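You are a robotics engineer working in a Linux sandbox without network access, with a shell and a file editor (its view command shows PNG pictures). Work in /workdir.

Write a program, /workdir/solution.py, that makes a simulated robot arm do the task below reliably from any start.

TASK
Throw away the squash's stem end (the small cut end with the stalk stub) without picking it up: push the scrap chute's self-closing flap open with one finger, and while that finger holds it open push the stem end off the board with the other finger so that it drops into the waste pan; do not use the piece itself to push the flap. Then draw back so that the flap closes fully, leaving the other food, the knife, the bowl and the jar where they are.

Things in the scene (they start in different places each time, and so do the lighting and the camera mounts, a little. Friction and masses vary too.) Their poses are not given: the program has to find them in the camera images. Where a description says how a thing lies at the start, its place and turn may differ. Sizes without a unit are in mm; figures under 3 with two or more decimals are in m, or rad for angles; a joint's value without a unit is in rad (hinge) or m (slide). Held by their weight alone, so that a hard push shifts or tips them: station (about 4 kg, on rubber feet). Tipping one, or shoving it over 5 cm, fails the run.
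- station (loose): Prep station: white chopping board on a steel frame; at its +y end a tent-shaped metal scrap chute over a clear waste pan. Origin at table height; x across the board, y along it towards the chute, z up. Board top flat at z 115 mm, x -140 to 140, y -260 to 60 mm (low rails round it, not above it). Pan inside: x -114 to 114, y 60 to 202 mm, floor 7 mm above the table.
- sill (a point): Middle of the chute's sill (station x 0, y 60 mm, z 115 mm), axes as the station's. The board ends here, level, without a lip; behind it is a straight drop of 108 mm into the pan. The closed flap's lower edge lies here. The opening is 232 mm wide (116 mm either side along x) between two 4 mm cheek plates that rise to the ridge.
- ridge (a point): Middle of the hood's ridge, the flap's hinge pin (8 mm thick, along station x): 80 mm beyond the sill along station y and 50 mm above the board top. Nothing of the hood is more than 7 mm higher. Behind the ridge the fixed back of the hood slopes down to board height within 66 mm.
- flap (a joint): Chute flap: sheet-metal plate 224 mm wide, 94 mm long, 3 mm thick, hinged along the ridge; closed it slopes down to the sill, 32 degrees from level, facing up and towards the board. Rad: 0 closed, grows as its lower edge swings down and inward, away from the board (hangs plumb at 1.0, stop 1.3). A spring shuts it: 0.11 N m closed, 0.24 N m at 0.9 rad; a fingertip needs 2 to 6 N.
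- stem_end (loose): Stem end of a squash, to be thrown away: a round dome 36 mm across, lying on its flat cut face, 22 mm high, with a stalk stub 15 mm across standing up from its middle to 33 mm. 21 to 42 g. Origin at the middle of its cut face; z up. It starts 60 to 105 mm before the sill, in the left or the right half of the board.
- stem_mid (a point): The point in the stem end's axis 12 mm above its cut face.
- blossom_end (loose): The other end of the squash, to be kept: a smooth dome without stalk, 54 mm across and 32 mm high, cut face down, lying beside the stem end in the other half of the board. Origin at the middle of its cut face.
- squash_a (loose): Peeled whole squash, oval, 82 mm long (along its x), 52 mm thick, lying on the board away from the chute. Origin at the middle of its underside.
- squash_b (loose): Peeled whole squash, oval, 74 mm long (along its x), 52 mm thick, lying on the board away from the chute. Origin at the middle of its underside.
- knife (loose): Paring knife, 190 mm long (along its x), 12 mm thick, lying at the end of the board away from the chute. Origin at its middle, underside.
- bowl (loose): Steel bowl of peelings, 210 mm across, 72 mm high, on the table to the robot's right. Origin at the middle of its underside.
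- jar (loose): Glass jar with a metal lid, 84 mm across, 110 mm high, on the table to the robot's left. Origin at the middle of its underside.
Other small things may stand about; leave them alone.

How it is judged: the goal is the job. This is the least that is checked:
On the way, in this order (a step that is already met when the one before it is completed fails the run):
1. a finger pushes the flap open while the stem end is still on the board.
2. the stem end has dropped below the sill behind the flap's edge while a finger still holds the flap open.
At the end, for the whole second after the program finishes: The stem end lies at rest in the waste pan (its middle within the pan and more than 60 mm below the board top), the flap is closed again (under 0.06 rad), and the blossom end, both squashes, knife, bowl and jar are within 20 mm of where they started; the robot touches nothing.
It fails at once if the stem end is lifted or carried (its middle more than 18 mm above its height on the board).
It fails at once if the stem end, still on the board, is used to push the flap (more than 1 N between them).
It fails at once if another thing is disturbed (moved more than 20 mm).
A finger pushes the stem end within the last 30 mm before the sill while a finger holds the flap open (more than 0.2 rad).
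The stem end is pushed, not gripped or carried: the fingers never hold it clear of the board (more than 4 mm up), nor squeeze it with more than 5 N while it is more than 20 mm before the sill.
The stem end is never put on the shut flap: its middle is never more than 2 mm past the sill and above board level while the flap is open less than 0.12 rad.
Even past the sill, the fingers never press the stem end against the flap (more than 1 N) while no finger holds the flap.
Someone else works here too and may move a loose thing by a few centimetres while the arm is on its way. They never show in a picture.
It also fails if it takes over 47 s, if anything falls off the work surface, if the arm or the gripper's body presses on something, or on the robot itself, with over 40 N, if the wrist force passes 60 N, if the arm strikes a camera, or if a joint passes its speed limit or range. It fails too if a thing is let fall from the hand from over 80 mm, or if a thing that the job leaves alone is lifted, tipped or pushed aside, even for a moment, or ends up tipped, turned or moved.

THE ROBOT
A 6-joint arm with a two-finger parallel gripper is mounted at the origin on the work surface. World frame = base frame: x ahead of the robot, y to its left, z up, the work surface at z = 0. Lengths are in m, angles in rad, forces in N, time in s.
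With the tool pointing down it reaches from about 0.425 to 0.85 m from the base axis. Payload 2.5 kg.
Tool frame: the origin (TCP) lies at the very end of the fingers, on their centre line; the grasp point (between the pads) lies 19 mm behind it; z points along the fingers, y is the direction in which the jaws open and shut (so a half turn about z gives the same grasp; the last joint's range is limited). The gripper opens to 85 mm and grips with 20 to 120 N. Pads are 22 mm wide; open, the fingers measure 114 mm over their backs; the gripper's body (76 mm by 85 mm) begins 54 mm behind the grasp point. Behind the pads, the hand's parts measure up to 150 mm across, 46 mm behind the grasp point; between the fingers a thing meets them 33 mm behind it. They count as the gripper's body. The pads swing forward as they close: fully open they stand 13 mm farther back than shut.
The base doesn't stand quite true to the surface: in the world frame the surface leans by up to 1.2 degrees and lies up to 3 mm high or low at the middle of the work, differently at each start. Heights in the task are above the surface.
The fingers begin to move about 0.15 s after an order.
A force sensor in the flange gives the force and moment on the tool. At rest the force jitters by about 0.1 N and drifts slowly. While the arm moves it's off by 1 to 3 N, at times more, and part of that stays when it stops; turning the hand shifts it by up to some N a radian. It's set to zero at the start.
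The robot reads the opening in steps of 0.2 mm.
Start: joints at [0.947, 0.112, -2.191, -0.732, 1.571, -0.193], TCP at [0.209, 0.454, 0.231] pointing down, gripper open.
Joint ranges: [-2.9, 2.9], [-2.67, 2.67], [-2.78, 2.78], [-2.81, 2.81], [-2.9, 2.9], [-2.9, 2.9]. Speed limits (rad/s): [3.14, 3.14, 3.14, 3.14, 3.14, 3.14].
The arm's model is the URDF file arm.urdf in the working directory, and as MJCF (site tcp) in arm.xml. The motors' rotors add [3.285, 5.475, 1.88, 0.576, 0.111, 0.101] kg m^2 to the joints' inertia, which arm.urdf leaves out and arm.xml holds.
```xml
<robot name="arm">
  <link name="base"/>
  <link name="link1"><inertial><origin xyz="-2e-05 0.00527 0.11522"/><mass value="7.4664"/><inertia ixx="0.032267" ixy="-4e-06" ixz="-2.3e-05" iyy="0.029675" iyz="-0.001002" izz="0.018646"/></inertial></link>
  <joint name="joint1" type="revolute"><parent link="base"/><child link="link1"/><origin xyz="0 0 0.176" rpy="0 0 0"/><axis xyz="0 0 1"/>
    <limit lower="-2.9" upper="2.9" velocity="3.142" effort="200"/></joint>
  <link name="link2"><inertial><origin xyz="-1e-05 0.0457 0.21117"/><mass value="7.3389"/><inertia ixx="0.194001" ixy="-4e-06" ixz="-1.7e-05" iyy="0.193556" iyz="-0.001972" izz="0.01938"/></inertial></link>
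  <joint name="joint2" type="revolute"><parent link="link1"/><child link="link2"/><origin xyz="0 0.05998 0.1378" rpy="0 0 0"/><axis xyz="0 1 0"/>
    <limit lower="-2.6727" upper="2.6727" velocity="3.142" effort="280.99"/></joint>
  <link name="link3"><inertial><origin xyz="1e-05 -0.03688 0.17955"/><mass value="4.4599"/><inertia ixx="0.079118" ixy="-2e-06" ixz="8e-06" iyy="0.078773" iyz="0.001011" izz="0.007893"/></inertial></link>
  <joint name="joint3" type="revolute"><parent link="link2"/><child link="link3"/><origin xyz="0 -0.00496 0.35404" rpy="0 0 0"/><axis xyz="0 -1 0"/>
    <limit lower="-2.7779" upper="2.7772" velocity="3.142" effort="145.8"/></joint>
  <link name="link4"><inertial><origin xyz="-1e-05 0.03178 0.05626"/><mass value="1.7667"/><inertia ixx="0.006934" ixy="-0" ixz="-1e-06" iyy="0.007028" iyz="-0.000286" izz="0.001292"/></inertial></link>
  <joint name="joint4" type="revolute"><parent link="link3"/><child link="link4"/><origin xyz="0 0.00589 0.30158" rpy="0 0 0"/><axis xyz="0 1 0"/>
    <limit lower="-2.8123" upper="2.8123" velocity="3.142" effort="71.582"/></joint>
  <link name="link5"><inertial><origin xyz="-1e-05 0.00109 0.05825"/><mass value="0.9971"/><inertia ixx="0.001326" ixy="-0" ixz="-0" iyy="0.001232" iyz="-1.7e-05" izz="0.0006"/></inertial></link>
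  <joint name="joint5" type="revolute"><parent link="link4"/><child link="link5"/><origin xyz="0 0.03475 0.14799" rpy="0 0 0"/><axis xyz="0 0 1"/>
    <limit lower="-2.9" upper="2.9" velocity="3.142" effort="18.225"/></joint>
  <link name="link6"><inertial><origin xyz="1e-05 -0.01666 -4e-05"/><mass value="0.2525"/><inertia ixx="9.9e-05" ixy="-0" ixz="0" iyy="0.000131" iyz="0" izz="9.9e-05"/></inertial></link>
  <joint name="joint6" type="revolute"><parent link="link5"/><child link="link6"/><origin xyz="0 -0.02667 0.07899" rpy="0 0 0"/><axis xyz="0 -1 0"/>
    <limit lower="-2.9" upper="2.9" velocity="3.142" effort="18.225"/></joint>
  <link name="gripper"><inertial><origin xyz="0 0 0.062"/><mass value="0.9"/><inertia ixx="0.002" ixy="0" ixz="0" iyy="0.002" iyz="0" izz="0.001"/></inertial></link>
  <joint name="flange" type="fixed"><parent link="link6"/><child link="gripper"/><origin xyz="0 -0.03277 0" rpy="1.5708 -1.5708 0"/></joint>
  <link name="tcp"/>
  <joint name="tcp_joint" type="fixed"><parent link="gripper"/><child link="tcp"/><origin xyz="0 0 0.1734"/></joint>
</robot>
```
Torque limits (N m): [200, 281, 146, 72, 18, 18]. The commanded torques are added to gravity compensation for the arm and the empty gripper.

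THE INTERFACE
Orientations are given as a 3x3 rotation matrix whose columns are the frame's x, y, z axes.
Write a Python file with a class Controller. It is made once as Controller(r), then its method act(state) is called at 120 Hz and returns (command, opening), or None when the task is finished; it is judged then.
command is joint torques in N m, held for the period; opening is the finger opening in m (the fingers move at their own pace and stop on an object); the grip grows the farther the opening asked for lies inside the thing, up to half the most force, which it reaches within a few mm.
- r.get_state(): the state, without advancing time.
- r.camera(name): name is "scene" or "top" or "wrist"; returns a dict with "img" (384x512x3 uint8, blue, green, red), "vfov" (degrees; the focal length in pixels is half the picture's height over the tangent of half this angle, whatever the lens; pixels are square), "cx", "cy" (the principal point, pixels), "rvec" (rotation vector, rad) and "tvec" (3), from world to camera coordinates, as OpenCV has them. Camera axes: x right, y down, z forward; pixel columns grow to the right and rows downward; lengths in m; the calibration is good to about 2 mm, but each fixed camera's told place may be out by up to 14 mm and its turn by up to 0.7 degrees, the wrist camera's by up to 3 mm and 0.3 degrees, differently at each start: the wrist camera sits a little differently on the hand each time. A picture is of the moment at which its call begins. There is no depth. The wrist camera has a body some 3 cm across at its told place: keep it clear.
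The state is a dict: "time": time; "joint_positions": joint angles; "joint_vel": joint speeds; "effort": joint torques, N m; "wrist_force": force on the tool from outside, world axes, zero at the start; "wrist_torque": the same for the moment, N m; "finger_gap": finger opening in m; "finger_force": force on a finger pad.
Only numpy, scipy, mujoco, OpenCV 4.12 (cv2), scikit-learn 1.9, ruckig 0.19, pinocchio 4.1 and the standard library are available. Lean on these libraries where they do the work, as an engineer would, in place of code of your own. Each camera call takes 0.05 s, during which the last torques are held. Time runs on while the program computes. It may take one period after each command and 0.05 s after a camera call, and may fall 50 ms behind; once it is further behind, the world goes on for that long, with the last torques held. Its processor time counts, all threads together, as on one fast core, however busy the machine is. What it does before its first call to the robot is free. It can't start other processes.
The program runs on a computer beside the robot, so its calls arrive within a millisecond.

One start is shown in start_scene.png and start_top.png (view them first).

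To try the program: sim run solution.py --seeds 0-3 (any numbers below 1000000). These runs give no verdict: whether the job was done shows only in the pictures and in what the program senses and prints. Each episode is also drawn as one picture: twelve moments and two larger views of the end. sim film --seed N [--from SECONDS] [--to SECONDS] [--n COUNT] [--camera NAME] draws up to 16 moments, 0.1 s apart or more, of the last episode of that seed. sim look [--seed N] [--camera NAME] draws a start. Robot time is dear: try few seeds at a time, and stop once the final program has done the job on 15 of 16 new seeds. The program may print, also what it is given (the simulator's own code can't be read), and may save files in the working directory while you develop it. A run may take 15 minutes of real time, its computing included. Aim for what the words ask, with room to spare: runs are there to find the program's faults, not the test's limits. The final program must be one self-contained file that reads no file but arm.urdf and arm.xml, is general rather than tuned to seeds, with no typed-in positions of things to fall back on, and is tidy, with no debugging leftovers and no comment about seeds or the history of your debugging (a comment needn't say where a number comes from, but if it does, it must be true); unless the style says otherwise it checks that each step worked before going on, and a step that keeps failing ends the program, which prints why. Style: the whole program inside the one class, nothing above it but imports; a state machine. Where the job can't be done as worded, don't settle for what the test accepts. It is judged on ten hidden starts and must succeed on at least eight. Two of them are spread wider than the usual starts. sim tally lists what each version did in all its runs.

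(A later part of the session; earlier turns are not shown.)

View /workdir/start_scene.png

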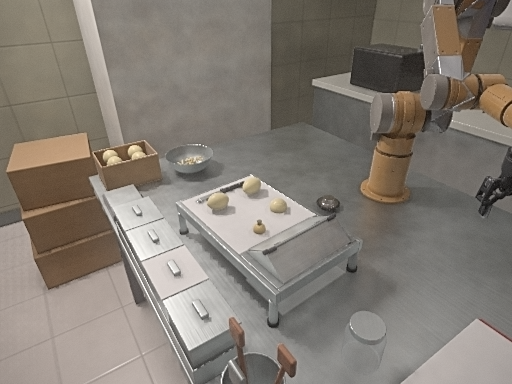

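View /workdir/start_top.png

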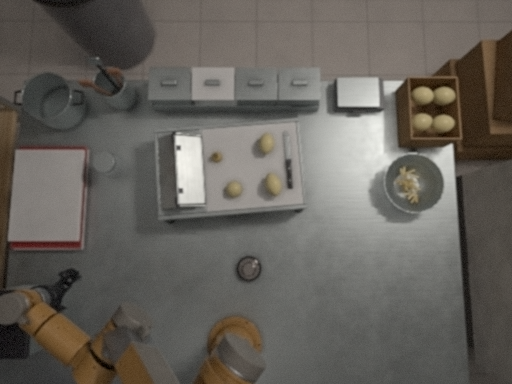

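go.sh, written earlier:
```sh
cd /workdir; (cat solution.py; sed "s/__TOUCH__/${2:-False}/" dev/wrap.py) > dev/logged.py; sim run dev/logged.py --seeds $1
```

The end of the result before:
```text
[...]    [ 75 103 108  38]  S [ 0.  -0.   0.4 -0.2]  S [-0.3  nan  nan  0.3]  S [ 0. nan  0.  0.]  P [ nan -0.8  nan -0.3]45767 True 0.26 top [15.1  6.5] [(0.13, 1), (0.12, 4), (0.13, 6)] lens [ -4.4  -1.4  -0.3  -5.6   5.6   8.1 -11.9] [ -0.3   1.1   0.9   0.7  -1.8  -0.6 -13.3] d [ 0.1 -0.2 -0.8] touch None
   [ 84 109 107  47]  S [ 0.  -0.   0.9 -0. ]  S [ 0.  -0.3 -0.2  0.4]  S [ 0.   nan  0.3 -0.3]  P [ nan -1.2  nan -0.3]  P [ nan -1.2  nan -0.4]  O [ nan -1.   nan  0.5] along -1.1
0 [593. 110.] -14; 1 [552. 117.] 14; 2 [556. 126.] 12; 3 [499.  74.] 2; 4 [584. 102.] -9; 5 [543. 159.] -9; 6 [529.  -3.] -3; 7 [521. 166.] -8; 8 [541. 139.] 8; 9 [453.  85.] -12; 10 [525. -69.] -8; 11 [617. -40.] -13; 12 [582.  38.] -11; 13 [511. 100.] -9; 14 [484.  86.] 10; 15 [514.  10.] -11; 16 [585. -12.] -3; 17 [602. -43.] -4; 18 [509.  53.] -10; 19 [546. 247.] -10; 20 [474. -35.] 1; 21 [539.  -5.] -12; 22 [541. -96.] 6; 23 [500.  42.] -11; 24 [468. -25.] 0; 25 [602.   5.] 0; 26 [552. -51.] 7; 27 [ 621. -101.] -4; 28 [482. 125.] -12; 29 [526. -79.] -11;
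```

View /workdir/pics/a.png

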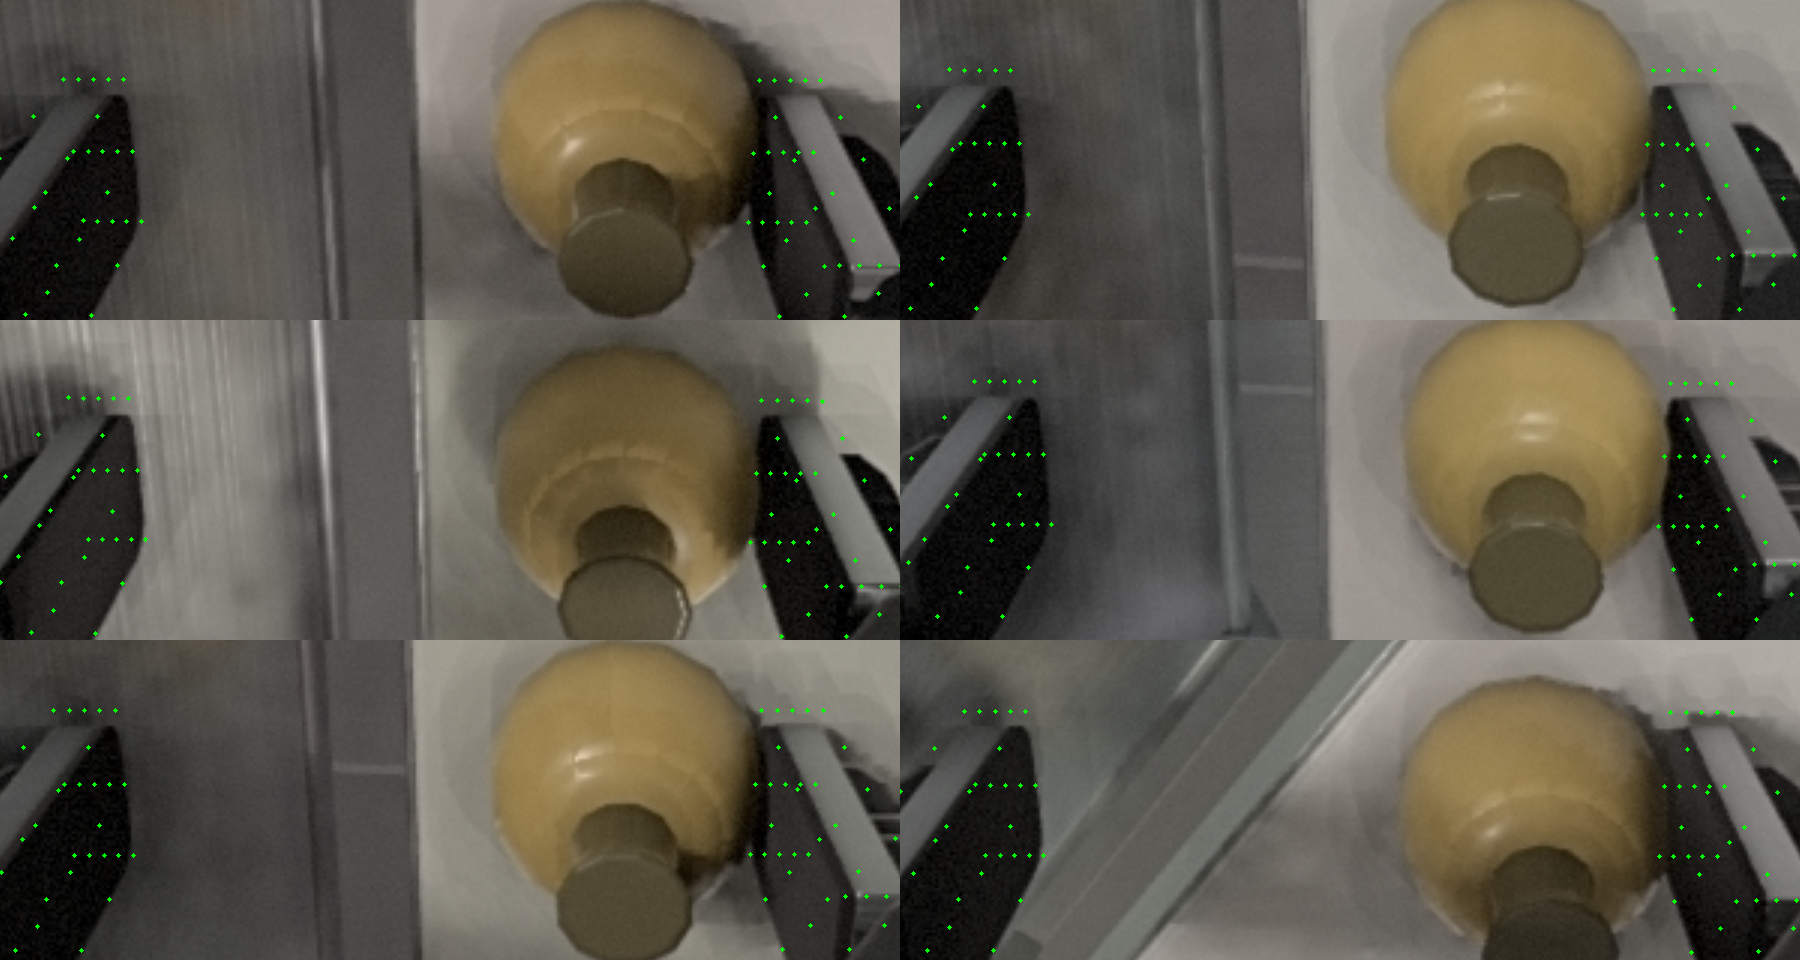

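```bash
cd /workdir; PYTHONPATH=dev python - <<'E'
from ed import edit
s=open('solution.py').read()
def between(a,b): i=s.index(a); return s[i:s.index(b,i)]
edit('solution.py',
("self.match_board(view, middle, yaws, 0.004)","self.match_board(view, middle, yaws, 0.004, self.soft_edge)"),
('''            self.place_board((yield from self.match_board(views[0], middle, yaws, 0.002)))
''','''            match = yield from self.match_board(views[0], middle, yaws, 0.002, self.sharp_edge)
            self.place_board(match)
'''),
('''    def match_board(self, view, middle, yaws, step):
        """Searches near a middle for a board-sized outline, even inside and darker outside."""
''','''    @staticmethod
    def soft_edge(image):
        """Evidence for the board's left edge from afar: brighter on the right."""
        return np.clip(np.gradient(image, axis=1), -0.05, 0.05)

    @staticmethod
    def sharp_edge(image):
        """The same from close by: a rise out of the dark groove, then an even surface."""
        rise = np.diff(image, axis=1, prepend=image[:, :1])
        rough = np.roll(cv2.blur(np.minimum(abs(rise), 0.06), (4, 1), anchor=(0, 0)), -3, 1)
        return cv2.dilate(np.clip(rise, 0, 0.06) - rough, np.ones((1, 2)))

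    def match_board(self, view, middle, yaws, step, edge):
        """Searches near a middle for the board-sized outline with the most edge evidence."""
'''),
(between('        def left_edge','        def both_edges'),'''        def left_edge(image, valid, rows):
            return cv2.blur(edge(image) * valid, (1, rows), anchor=(0, 0))[:-rows]

'''),
("[[-0.011, 0, -0.007], [-0.011, 0, -0.022]]","[[-0.0102, 0, -0.007], [-0.0102, 0, -0.022]]"),
("per_side.min() >= 30","per_side.min() >= 20"))
edit('dev/t5.py',(",.004)",",.004,c.soft_edge)"),(",.002)",",.002,c.sharp_edge)"))
E
python dev/t5.py 47898 57469 42740 23005 79505 72200 45767
python - <<'E'
import sys; sys.path.insert(0,'dev')
from show import *
D,c=load('42740'); v=D['pics'][1]; im=cv2.resize(v.img,None,fx=3,fy=3,interpolation=cv2.INTER_CUBIC)
for e in v.edges: cv2.circle(im,(int(e[0]*3+1),int(e[1]*3+1)),1,(0,0,255),-1)
cv2.imwrite('pics/a.png',im)
E
```

View /workdir/pics/a.png

```text
47898 True 0.21 top [13.3  0.7] [(0.11, 3), (0.11, 1), (0.13, 2)] lens [ 0.1 -0.3 -3.9  1.9 -0.   0.   3. ] [  0.6  -0.7  -1.2   2.4  -1.2  -0.5 -13.6] d [ 0.5  0.  -1.4] touch 0.16
   [ 96 110 110  47]  S [ 0.3 -0.   0.  -0. ]  S [-0.  -0.5  0.   0.4]  S [ 0.   nan  0.3 -0.3]  P [ nan -0.6  nan  0.2]  O [nan nan nan 0.8] along -0.1
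57469 True 0.2 top [-3.9  0.3] [(0.15, 4), (0.15, 4), (0.16, 3)] lens [ 1.9  2.1 -2.1  4.8  0.4 -4.   7.4] [ 1.6  1.   0.1  3.5  0.2  0.2 -5.3] d [ 0.4  0.  -1. ] touch 0.94
   [101 109 108  45]  S [ 0.3 -0.2  0.  -0. ]  S [ 0.  -0.5  0.   0.4]  S [ 0.3  nan  0.  -0.3]  P [-1.1  nan  nan  nan]  P [nan nan nan 0.6]  O [nan nan nan 0.5] along -0.4
42740 False 0.59 top [0. 0.] [(0.13, 20), (0.11, 22), (0.12, 20)] lens [-0.8 -1.9 -2.6 -0.8 -1.4  0.  -8.5] [  0.6  -0.9  -1.7   1.1  -4.5  -1.7 -14.1] d [-17.4   2.4   2.8] touch 1.46
   [72]  S [17.7 19.4  5.1  1.9]  S [ 7.7 -8.5  2.2 -1.1]  S [20.2  nan  4.1  0.6]  P [nan nan nan 1.6]  P [nan nan nan 0.5]  O [nan nan nan 0.5] along 1.2
23005 True 0.18 top [ 3.9 -4.8] [(0.1, 1), (0.1, 4), (0.12, 6)] lens [-0.4  1.8 -3.7  0.  -1.5 -4.9  8.6] [-0.7  1.2 -1.3 -0.5 -1.8 -1.4 -6.6] d [ 0.3  0.2 -0.9] touch 1.28
   [100 104 108  46]  S [ 0.3 -0.3  0.  -0. ]  S [ 0.  -0.5  0.   0.4]  S [ 0.3  nan  0.  -0.3]  P [-0.8  nan  nan  0.6]  P [-3.1  nan  nan  0.5]  O [nan nan nan 0.6] along -0.7
79505 True 0.19 top [-1.7 -8.8] [(0.09, 2), (0.11, 7), (0.13, 5)] lens [ 2.7  1.8 -0.7  3.7 -2.2  0.2  1.8] [  0.4   1.    0.9   2.3   2.4   1.1 -11.4] d [ 0.1  0.1 -0.4] touch None
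   [105 108 104  43]  S [ 0. -0.  0. -0.]  S [ 0.3 -0.3  0.   0.4]  S [-0.   nan  0.  -0.3]  P [-1.   nan  nan -0.2]  O [nan nan nan 0.5] along -0.2
72200 True 0.18 top [-0.9  0.7] [(0.12, 5), (0.1, 3), (0.11, 6)] lens [-0.3  4.  -1.4 -1.5  0.4  2.9 19.7] [ 0.5  1.3  1.4  0.3  2.6 -1.2  3.3] d [-11.2 -78.2  -1. ] touch None
   [ 76 103 108  38]  S [ 0.   0.   0.4 -0.2]  S [-0.1  nan  nan  0.3]  S [-0. nan -0.  0.]  P [ nan -0.4  nan  0.1]45767 True 0.21 top [11.4  8.4] [(0.12, 2), (0.13, 3), (0.13, 6)] lens [ -4.4  -1.4  -0.3  -5.6   5.6   8.1 -11.9] [ -0.2   0.2   0.8  -1.   -2.2  -0.1 -11.2] d [ 0.1 -0.1 -1. ] touch None
   [ 81 109 106  48]  S [-0.   0.   0.5 -0. ]  S [ 0.  -0.2 -0.2  0.4]  S [ 0.   nan  0.3 -0.3]  P [ nan -0.9  nan -0. ]  P [ nan -0.9  nan -0.1]  O [ nan -0.6  nan  0.8] along -1.1
0 [588. 112.] -12; 1 [551. 121.] 14; 2 [559. 127.] 12; 3 [499.  77.] 2; 4 [589. 105.] -9; 5 [547. 160.] -9; 6 [529.  -3.] -3; 7 [521. 167.] -8; 8 [540. 152.] 8; 9 [447.  87.] -10; 10 [526. -65.] -8; 11 [616. -38.] -13; 12 [589.  36.] -11; 13 [511. 100.] -9; 14 [484.  90.] 10; 15 [514.  10.] -11; 16 [586. -12.] -1; 17 [605. -44.] -4; 18 [513.  52.] -10; 19 [539. 183.] -12; 20 [474. -19.] 1; 21 [540.  -2.] -12; 22 [549. -92.] 6; 23 [501.  46.] -11; 24 [468. -27.] 0; 25 [612.   7.] -2; 26 [552. -48.] 7; 27 [605. -99.] -4; 28 [488. 135.] -12; 29 [526. -79.] -11;
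```

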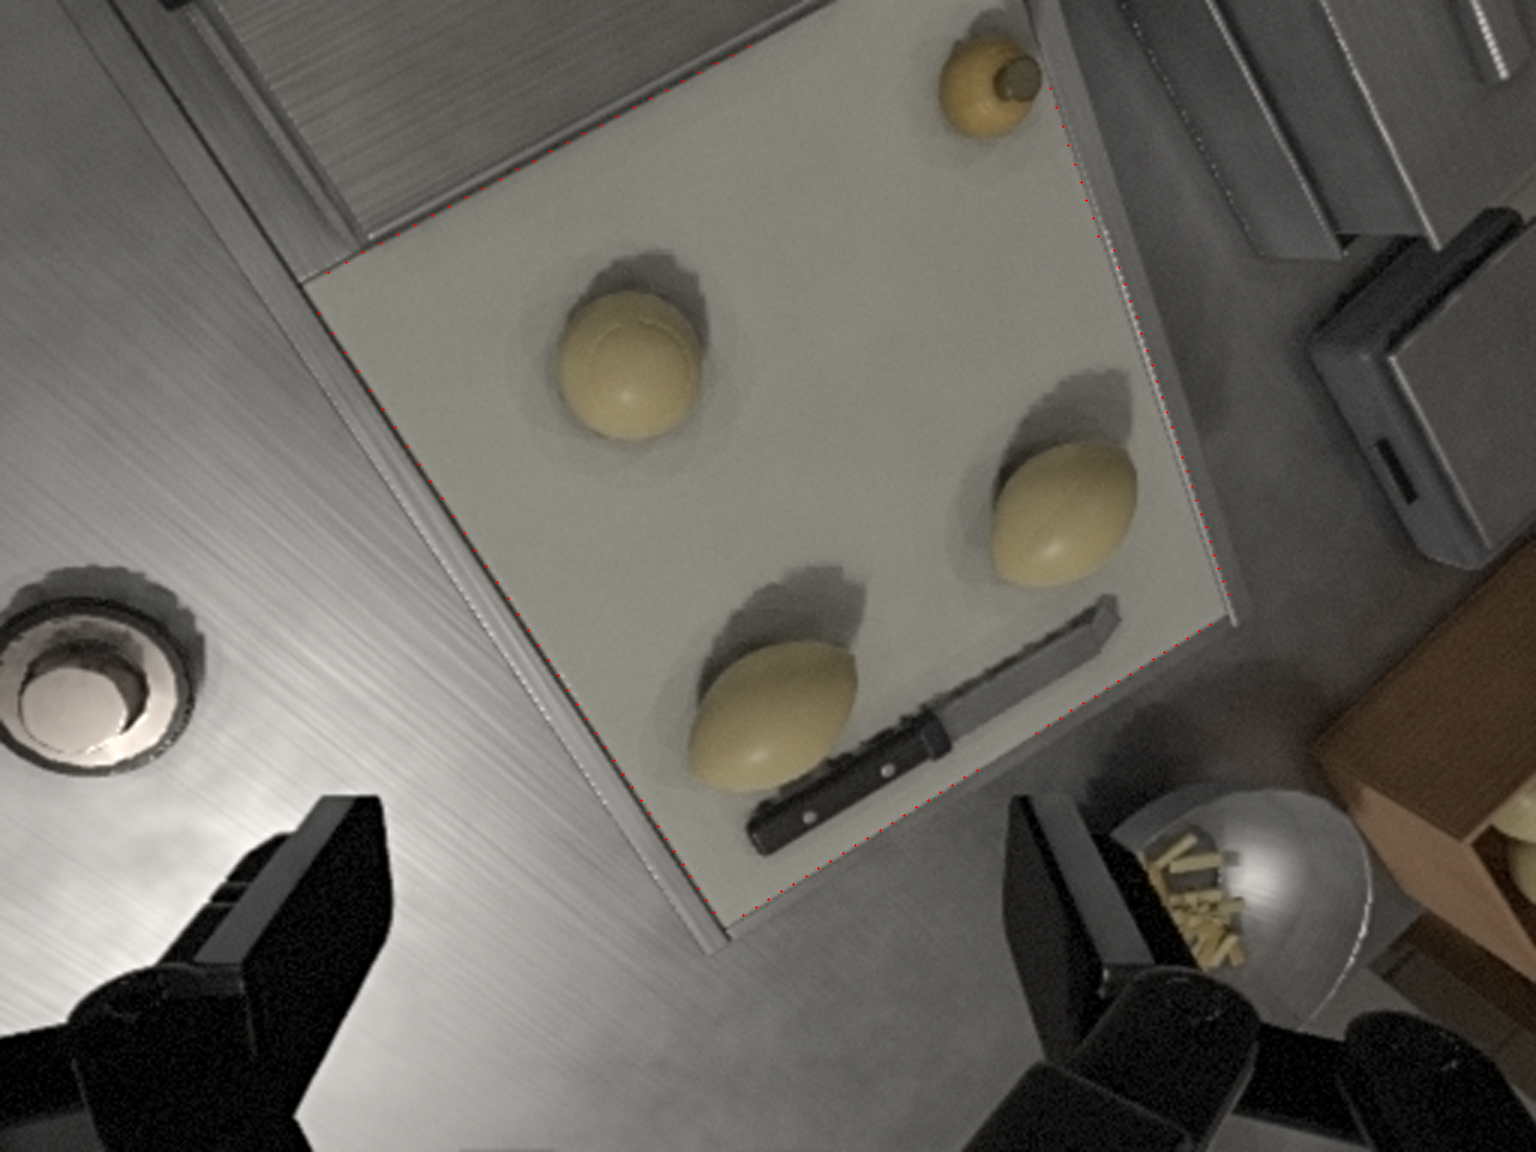

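```bash
cd /workdir; PYTHONPATH=dev python - <<'E'
from ed import edit
s=open('solution.py').read()
def between(a,b): i=s.index(a); return s[i:s.index(b,i)]
edit('solution.py',
(between('            good = np.vstack','                return True\n        self.sill_pos, self.sill_rot = rough'),'            if self.board_confirmed():\n'),
('''    def scan_edge(''','''    def board_confirmed(self):
        """Whether all four sides were seen where the fit has them, and the sill closely so."""
        side = np.concatenate([view.edges[:, 3] for view in self.views])
        miss = abs(np.concatenate([self.edge_misses(view, view.edges) for view in self.views]))
        per_side = np.unique(side[miss < 0.0045], return_counts=True)[1]
        close = miss < 0.0015
        return (per_side >= 20).sum() == 4 and close[side == 0].sum() >= 70 and close.mean() > 0.75

    def scan_edge('''),
(between('        if seen is None:\n            return self.retry("the stem end is no longer','        if direct:'),'''        if seen is None or np.linalg.norm(seen - self.stem) > 0.006 or self.food_moved(view):
            return self.retry("something on the board has been moved", "SURVEY")
        shift, self.stem = seen - self.stem, seen
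'''),
('''    def fit_stem(''','''    def food_moved(self, view):
        """Whether food other than the stem end shows where the overview had bare board."""
        step, half = 0.002, self.BOARD_HALF_WIDTH
        points = self.grid((-half, -self.BOARD_LENGTH), (half, -0.015), 0.015, step)
        before, now = (self.sample(self.food_mask(v) & cv2.erode(v.visible, self.disc(8)),
                                   self.project(v, points)) for v in (self.overview.view, view))
        new = (now > cv2.dilate(before, self.disc(8)))
        new &= np.linalg.norm(points[..., :2] - self.stem, axis=-1) > 2 * self.DOME_RADIUS
        return new.sum() * step ** 2 > 0.0002

    def fit_stem('''),
("    SKIM = 0.0045\n","    SKIM = 0.0045\n    TIP_DROP = 0.0018  # the fingertips meet the board this much sooner than the camera says\n"),
("return self.sill_pos + self.sill_rot @ pos, self.sill_rot @ rot","return self.sill_pos + self.sill_rot @ (pos + [0, 0, self.TIP_DROP]), self.sill_rot @ rot"),
("new = (now > cv2.dilate(before, self.disc(8)))","new = now > cv2.dilate(before, self.disc(8))"),
)
s=open('dev/wrap.py').read()
edit('dev/wrap.py',(between('    def fit_board','    def flap_l'),''),("round(s.m,5),s.n,",""))
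E
python dev/t5.py 42740 | head -2
cat > dev/t6.py <<'E'
import sys; sys.path.insert(0,'dev')
from show import *
out=[]
for n in sys.argv[1:]:
    D,c=load(n); g=c.grid((-.17,-.33),(.17,.05),.015,.0015); L=c.lens; col=[]
    for i,v in enumerate([D['pics'][0],D['pics'][1],D['pics'][3],D['pics'][-1]]):
        c.lens=L*(i>0); col.append(c.sample(v.img,c.project(v,g)))
    out.append(np.vstack(col))
cv2.imwrite('pics/a.png',np.hstack(out))
E
sh dev/go.sh 14-16 True | tee dev/out; sh dev/go.sh 12 True | tee -a dev/out; python dev/t6.py $(grep -o 'dev/data/run_[0-9]*.pkl' dev/out) 47898 57469 42740 23005
```

View /workdir/pics/a.png

```text
42740 True 0.19 top [-17.4   2.3] [(0.13, 3), (0.11, 8), (0.12, 5)] lens [-0.8 -1.9 -2.6 -0.8 -1.4  0.  -8.5] [  0.6  -0.9  -1.7   1.3  -4.4  -2.  -12.8] d [ 0.   0.  -0.3] touch 1.46
   [102 109 105  19]  S [-0.   3.2 -0.  -0. ]  S [-0. -0.  0. -0.]  S [ 0.   nan  0.3 -0.3]  P [ nan -0.7  nan -0.7]  P [ nan -0.5  nan -0.5]  O [ nan -0.8  nan -0.6] along -0.6
seed 14: ran (28.16 s, 0.19 s of it while the program computed)
  peaks (forces smoothed over 0.04 s; joint_speed as a share of its limit): {'wrist_N': 9.71, 'joint_speed': 0.55}
  printed:
    0.0 FIND None; 1.6 SURVEY None;   fit [0.5063 0.109  0.1124] [-0.0007 -0.0034  0.1793] [-0.     -0.0007 -0.0005 -0.0007  0.0016  0.0015 -0.0055]
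    6.0 PLAN [ 0.0219 -0.1242]; 7.7 NUDGE [ 0.0211 -0.1229]; 11.1 PLAN [ 0.0536 -0.0855]; 12.8 STRADDLE [ 0.0539 -0.0868]; 14.0 OPEN_FLAP [ 0.0539 -0.0868]; off(side,along) -2.6 -0.5 h 0.66 16.4 SWEEP [ 0.0032 -0.0258]; 19.0 WITHDRAW [ 0.0032 -0.0258]; 20.7 VERIFY [ 0.0032 -0.0258]; like 0.991 The stem end went down the chute and the flap is shut.
    22.3 SURVEY None; touch at (expect .7) mm 0.8481712377288614
    26.8 DONE None; dev/data/run_83117.pkl
    pad 2.5 2.6 2.7 2.8 2.9 3.0 3.0 3.1 3.2 3.2 3.2 3.3 3.3 2.8 3.3 3.2 3.4 3.4 3.3 3.3 3.3 3.3 3.3 3.3 3.3 3.3 3.3 3.3 3.3 3.3 3.3 3.3 3.3 3.3 3.3 3.3 3.3 3.3 3.3 3.3 maxq [0.95 0.62 2.51 1.6  1.94 1.4 ]
seed 15: ran (29.9 s, 0.22 s of it while the program computed)
  peaks (forces smoothed over 0.04 s; joint_speed as a share of its limit): {'wrist_N': 9.67, 'joint_speed': 0.61}
  printed:
    0.0 FIND None; 1.5 SURVEY None;   fit [0.5417 0.0119 0.113 ] [ 0.0232  0.0011 -0.228 ] [ 0.0032  0.0012  0.001   0.0041  0.0021  0.0007 -0.0091]
    5.8 PLAN [ 0.0678 -0.1517]; 7.6 NUDGE [ 0.0669 -0.1493]; 10.7 PLAN [ 0.1    -0.1386]; 12.7 STRADDLE [ 0.0995 -0.1406]; 13.9 OPEN_FLAP [ 0.0995 -0.1406]; off(side,along) 3.1 -0.1 h 0.66 18.0 SWEEP [ 0.0114 -0.022 ]; 20.6 WITHDRAW [ 0.0114 -0.022 ]; 22.3 VERIFY [ 0.0114 -0.022 ]; like 0.986 The stem end went down the chute and the flap is shut.
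    24.0 SURVEY None; touch at (expect .7) mm 0.7729604114836645
    28.5 DONE None; dev/data/run_62774.pkl
    pad 2.4 2.6 2.7 2.8 2.8 2.9 2.9 3.0 3.1 2.2 2.0 3.3 3.2 3.3 3.3 3.3 3.3 3.3 3.3 3.3 3.3 3.3 3.3 3.3 3.3 3.3 3.3 3.3 3.3 3.3 3.3 3.3 3.3 3.3 3.3 3.3 3.3 3.3 3.3 3.3 maxq [0.95 0.72 2.44 1.67 1.96 1.1 ]
seed 16: ran (21.11 s, 0.19 s of it while the program computed)
  peaks (forces smoothed over 0.04 s; joint_speed as a share of its limit): {'wrist_N': 9.37, 'joint_speed': 0.52}
  printed:
    0.0 FIND None; 1.6 SURVEY None;   fit [0.61   0.0109 0.1158] [ 0.0007  0.001  -0.077 ] [ 0.0016 -0.001   0.0004  0.0018 -0.0018 -0.0009 -0.0063]
    6.0 PLAN [-0.0462 -0.0447]; 7.5 STRADDLE [-0.0467 -0.0447]; 8.7 OPEN_FLAP [-0.0467 -0.0447]; off(side,along) 0.7 -0.5 h -0.66 9.7 SWEEP [-0.0313 -0.0237]; 12.3 WITHDRAW [-0.0313 -0.0237]; 14.1 VERIFY [-0.0313 -0.0237]; like 0.939 The stem end went down the chute and the flap is shut.
    15.3 SURVEY None; touch at (expect .7) mm 1.1161417744993687
    19.7 DONE None; dev/data/run_55158.pkl
    pad 2.5 2.6 2.7 2.8 2.9 2.9 2.9 3.0 3.2 3.3 3.2 2.5 3.1 3.3 3.3 3.4 3.4 3.4 3.3 3.3 3.3 3.3 3.3 3.4 3.3 3.3 3.3 3.3 3.3 3.3 3.3 3.3 3.4 3.3 3.3 3.3 3.3 3.3 3.3 3.3 maxq [0.95 0.63 2.2  1.08 1.95 1.31]
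seed 14 drawn, picture: /workdir/pics/film_11_14.png
seed 15 drawn, picture: /workdir/pics/film_11_15.png
seed 16 drawn, picture: /workdir/pics/film_11_16.png
3 run
seed 12: ran (22.75 s, 0.17 s of it while the program computed)
  peaks (forces smoothed over 0.04 s; joint_speed as a share of its limit): {'wrist_N': 9.43, 'joint_speed': 0.53}
  printed:
    0.0 FIND None; 1.5 SURVEY None;   fit [0.578  0.0548 0.1152] [ 0.0032 -0.0113 -0.184 ] [ 0.0008  0.0013  0.0017  0.0002  0.0015  0.0004 -0.0117]
    5.8 PLAN [ 0.0937 -0.09  ]; 7.2 STRADDLE [ 0.0926 -0.091 ]; 8.4 OPEN_FLAP [ 0.0926 -0.091 ]; off(side,along) -2.1 -0.4 h 0.66 10.9 SWEEP [ 0.039  -0.0254]; 13.5 WITHDRAW [ 0.039  -0.0254]; 15.2 VERIFY [ 0.039  -0.0254]; like 0.987 The stem end went down the chute and the flap is shut.
    16.9 SURVEY None; touch at (expect .7) mm 0.9054692025026201
    21.4 DONE None; dev/data/run_72200.pkl
    pad 2.5 2.6 2.7 2.8 2.9 2.9 3.0 3.1 3.2 3.1 3.2 3.3 2.7 1.6 3.3 3.2 3.4 3.4 3.4 3.3 3.3 3.3 3.3 3.3 3.3 3.3 3.3 3.3 3.3 3.3 3.3 3.3 3.3 3.3 3.3 3.3 3.3 3.3 3.3 3.3 maxq [0.95 0.71 2.21 1.53 1.97 1.06]
seed 12 drawn, picture: /workdir/pics/film_12_12.png
1 run
```

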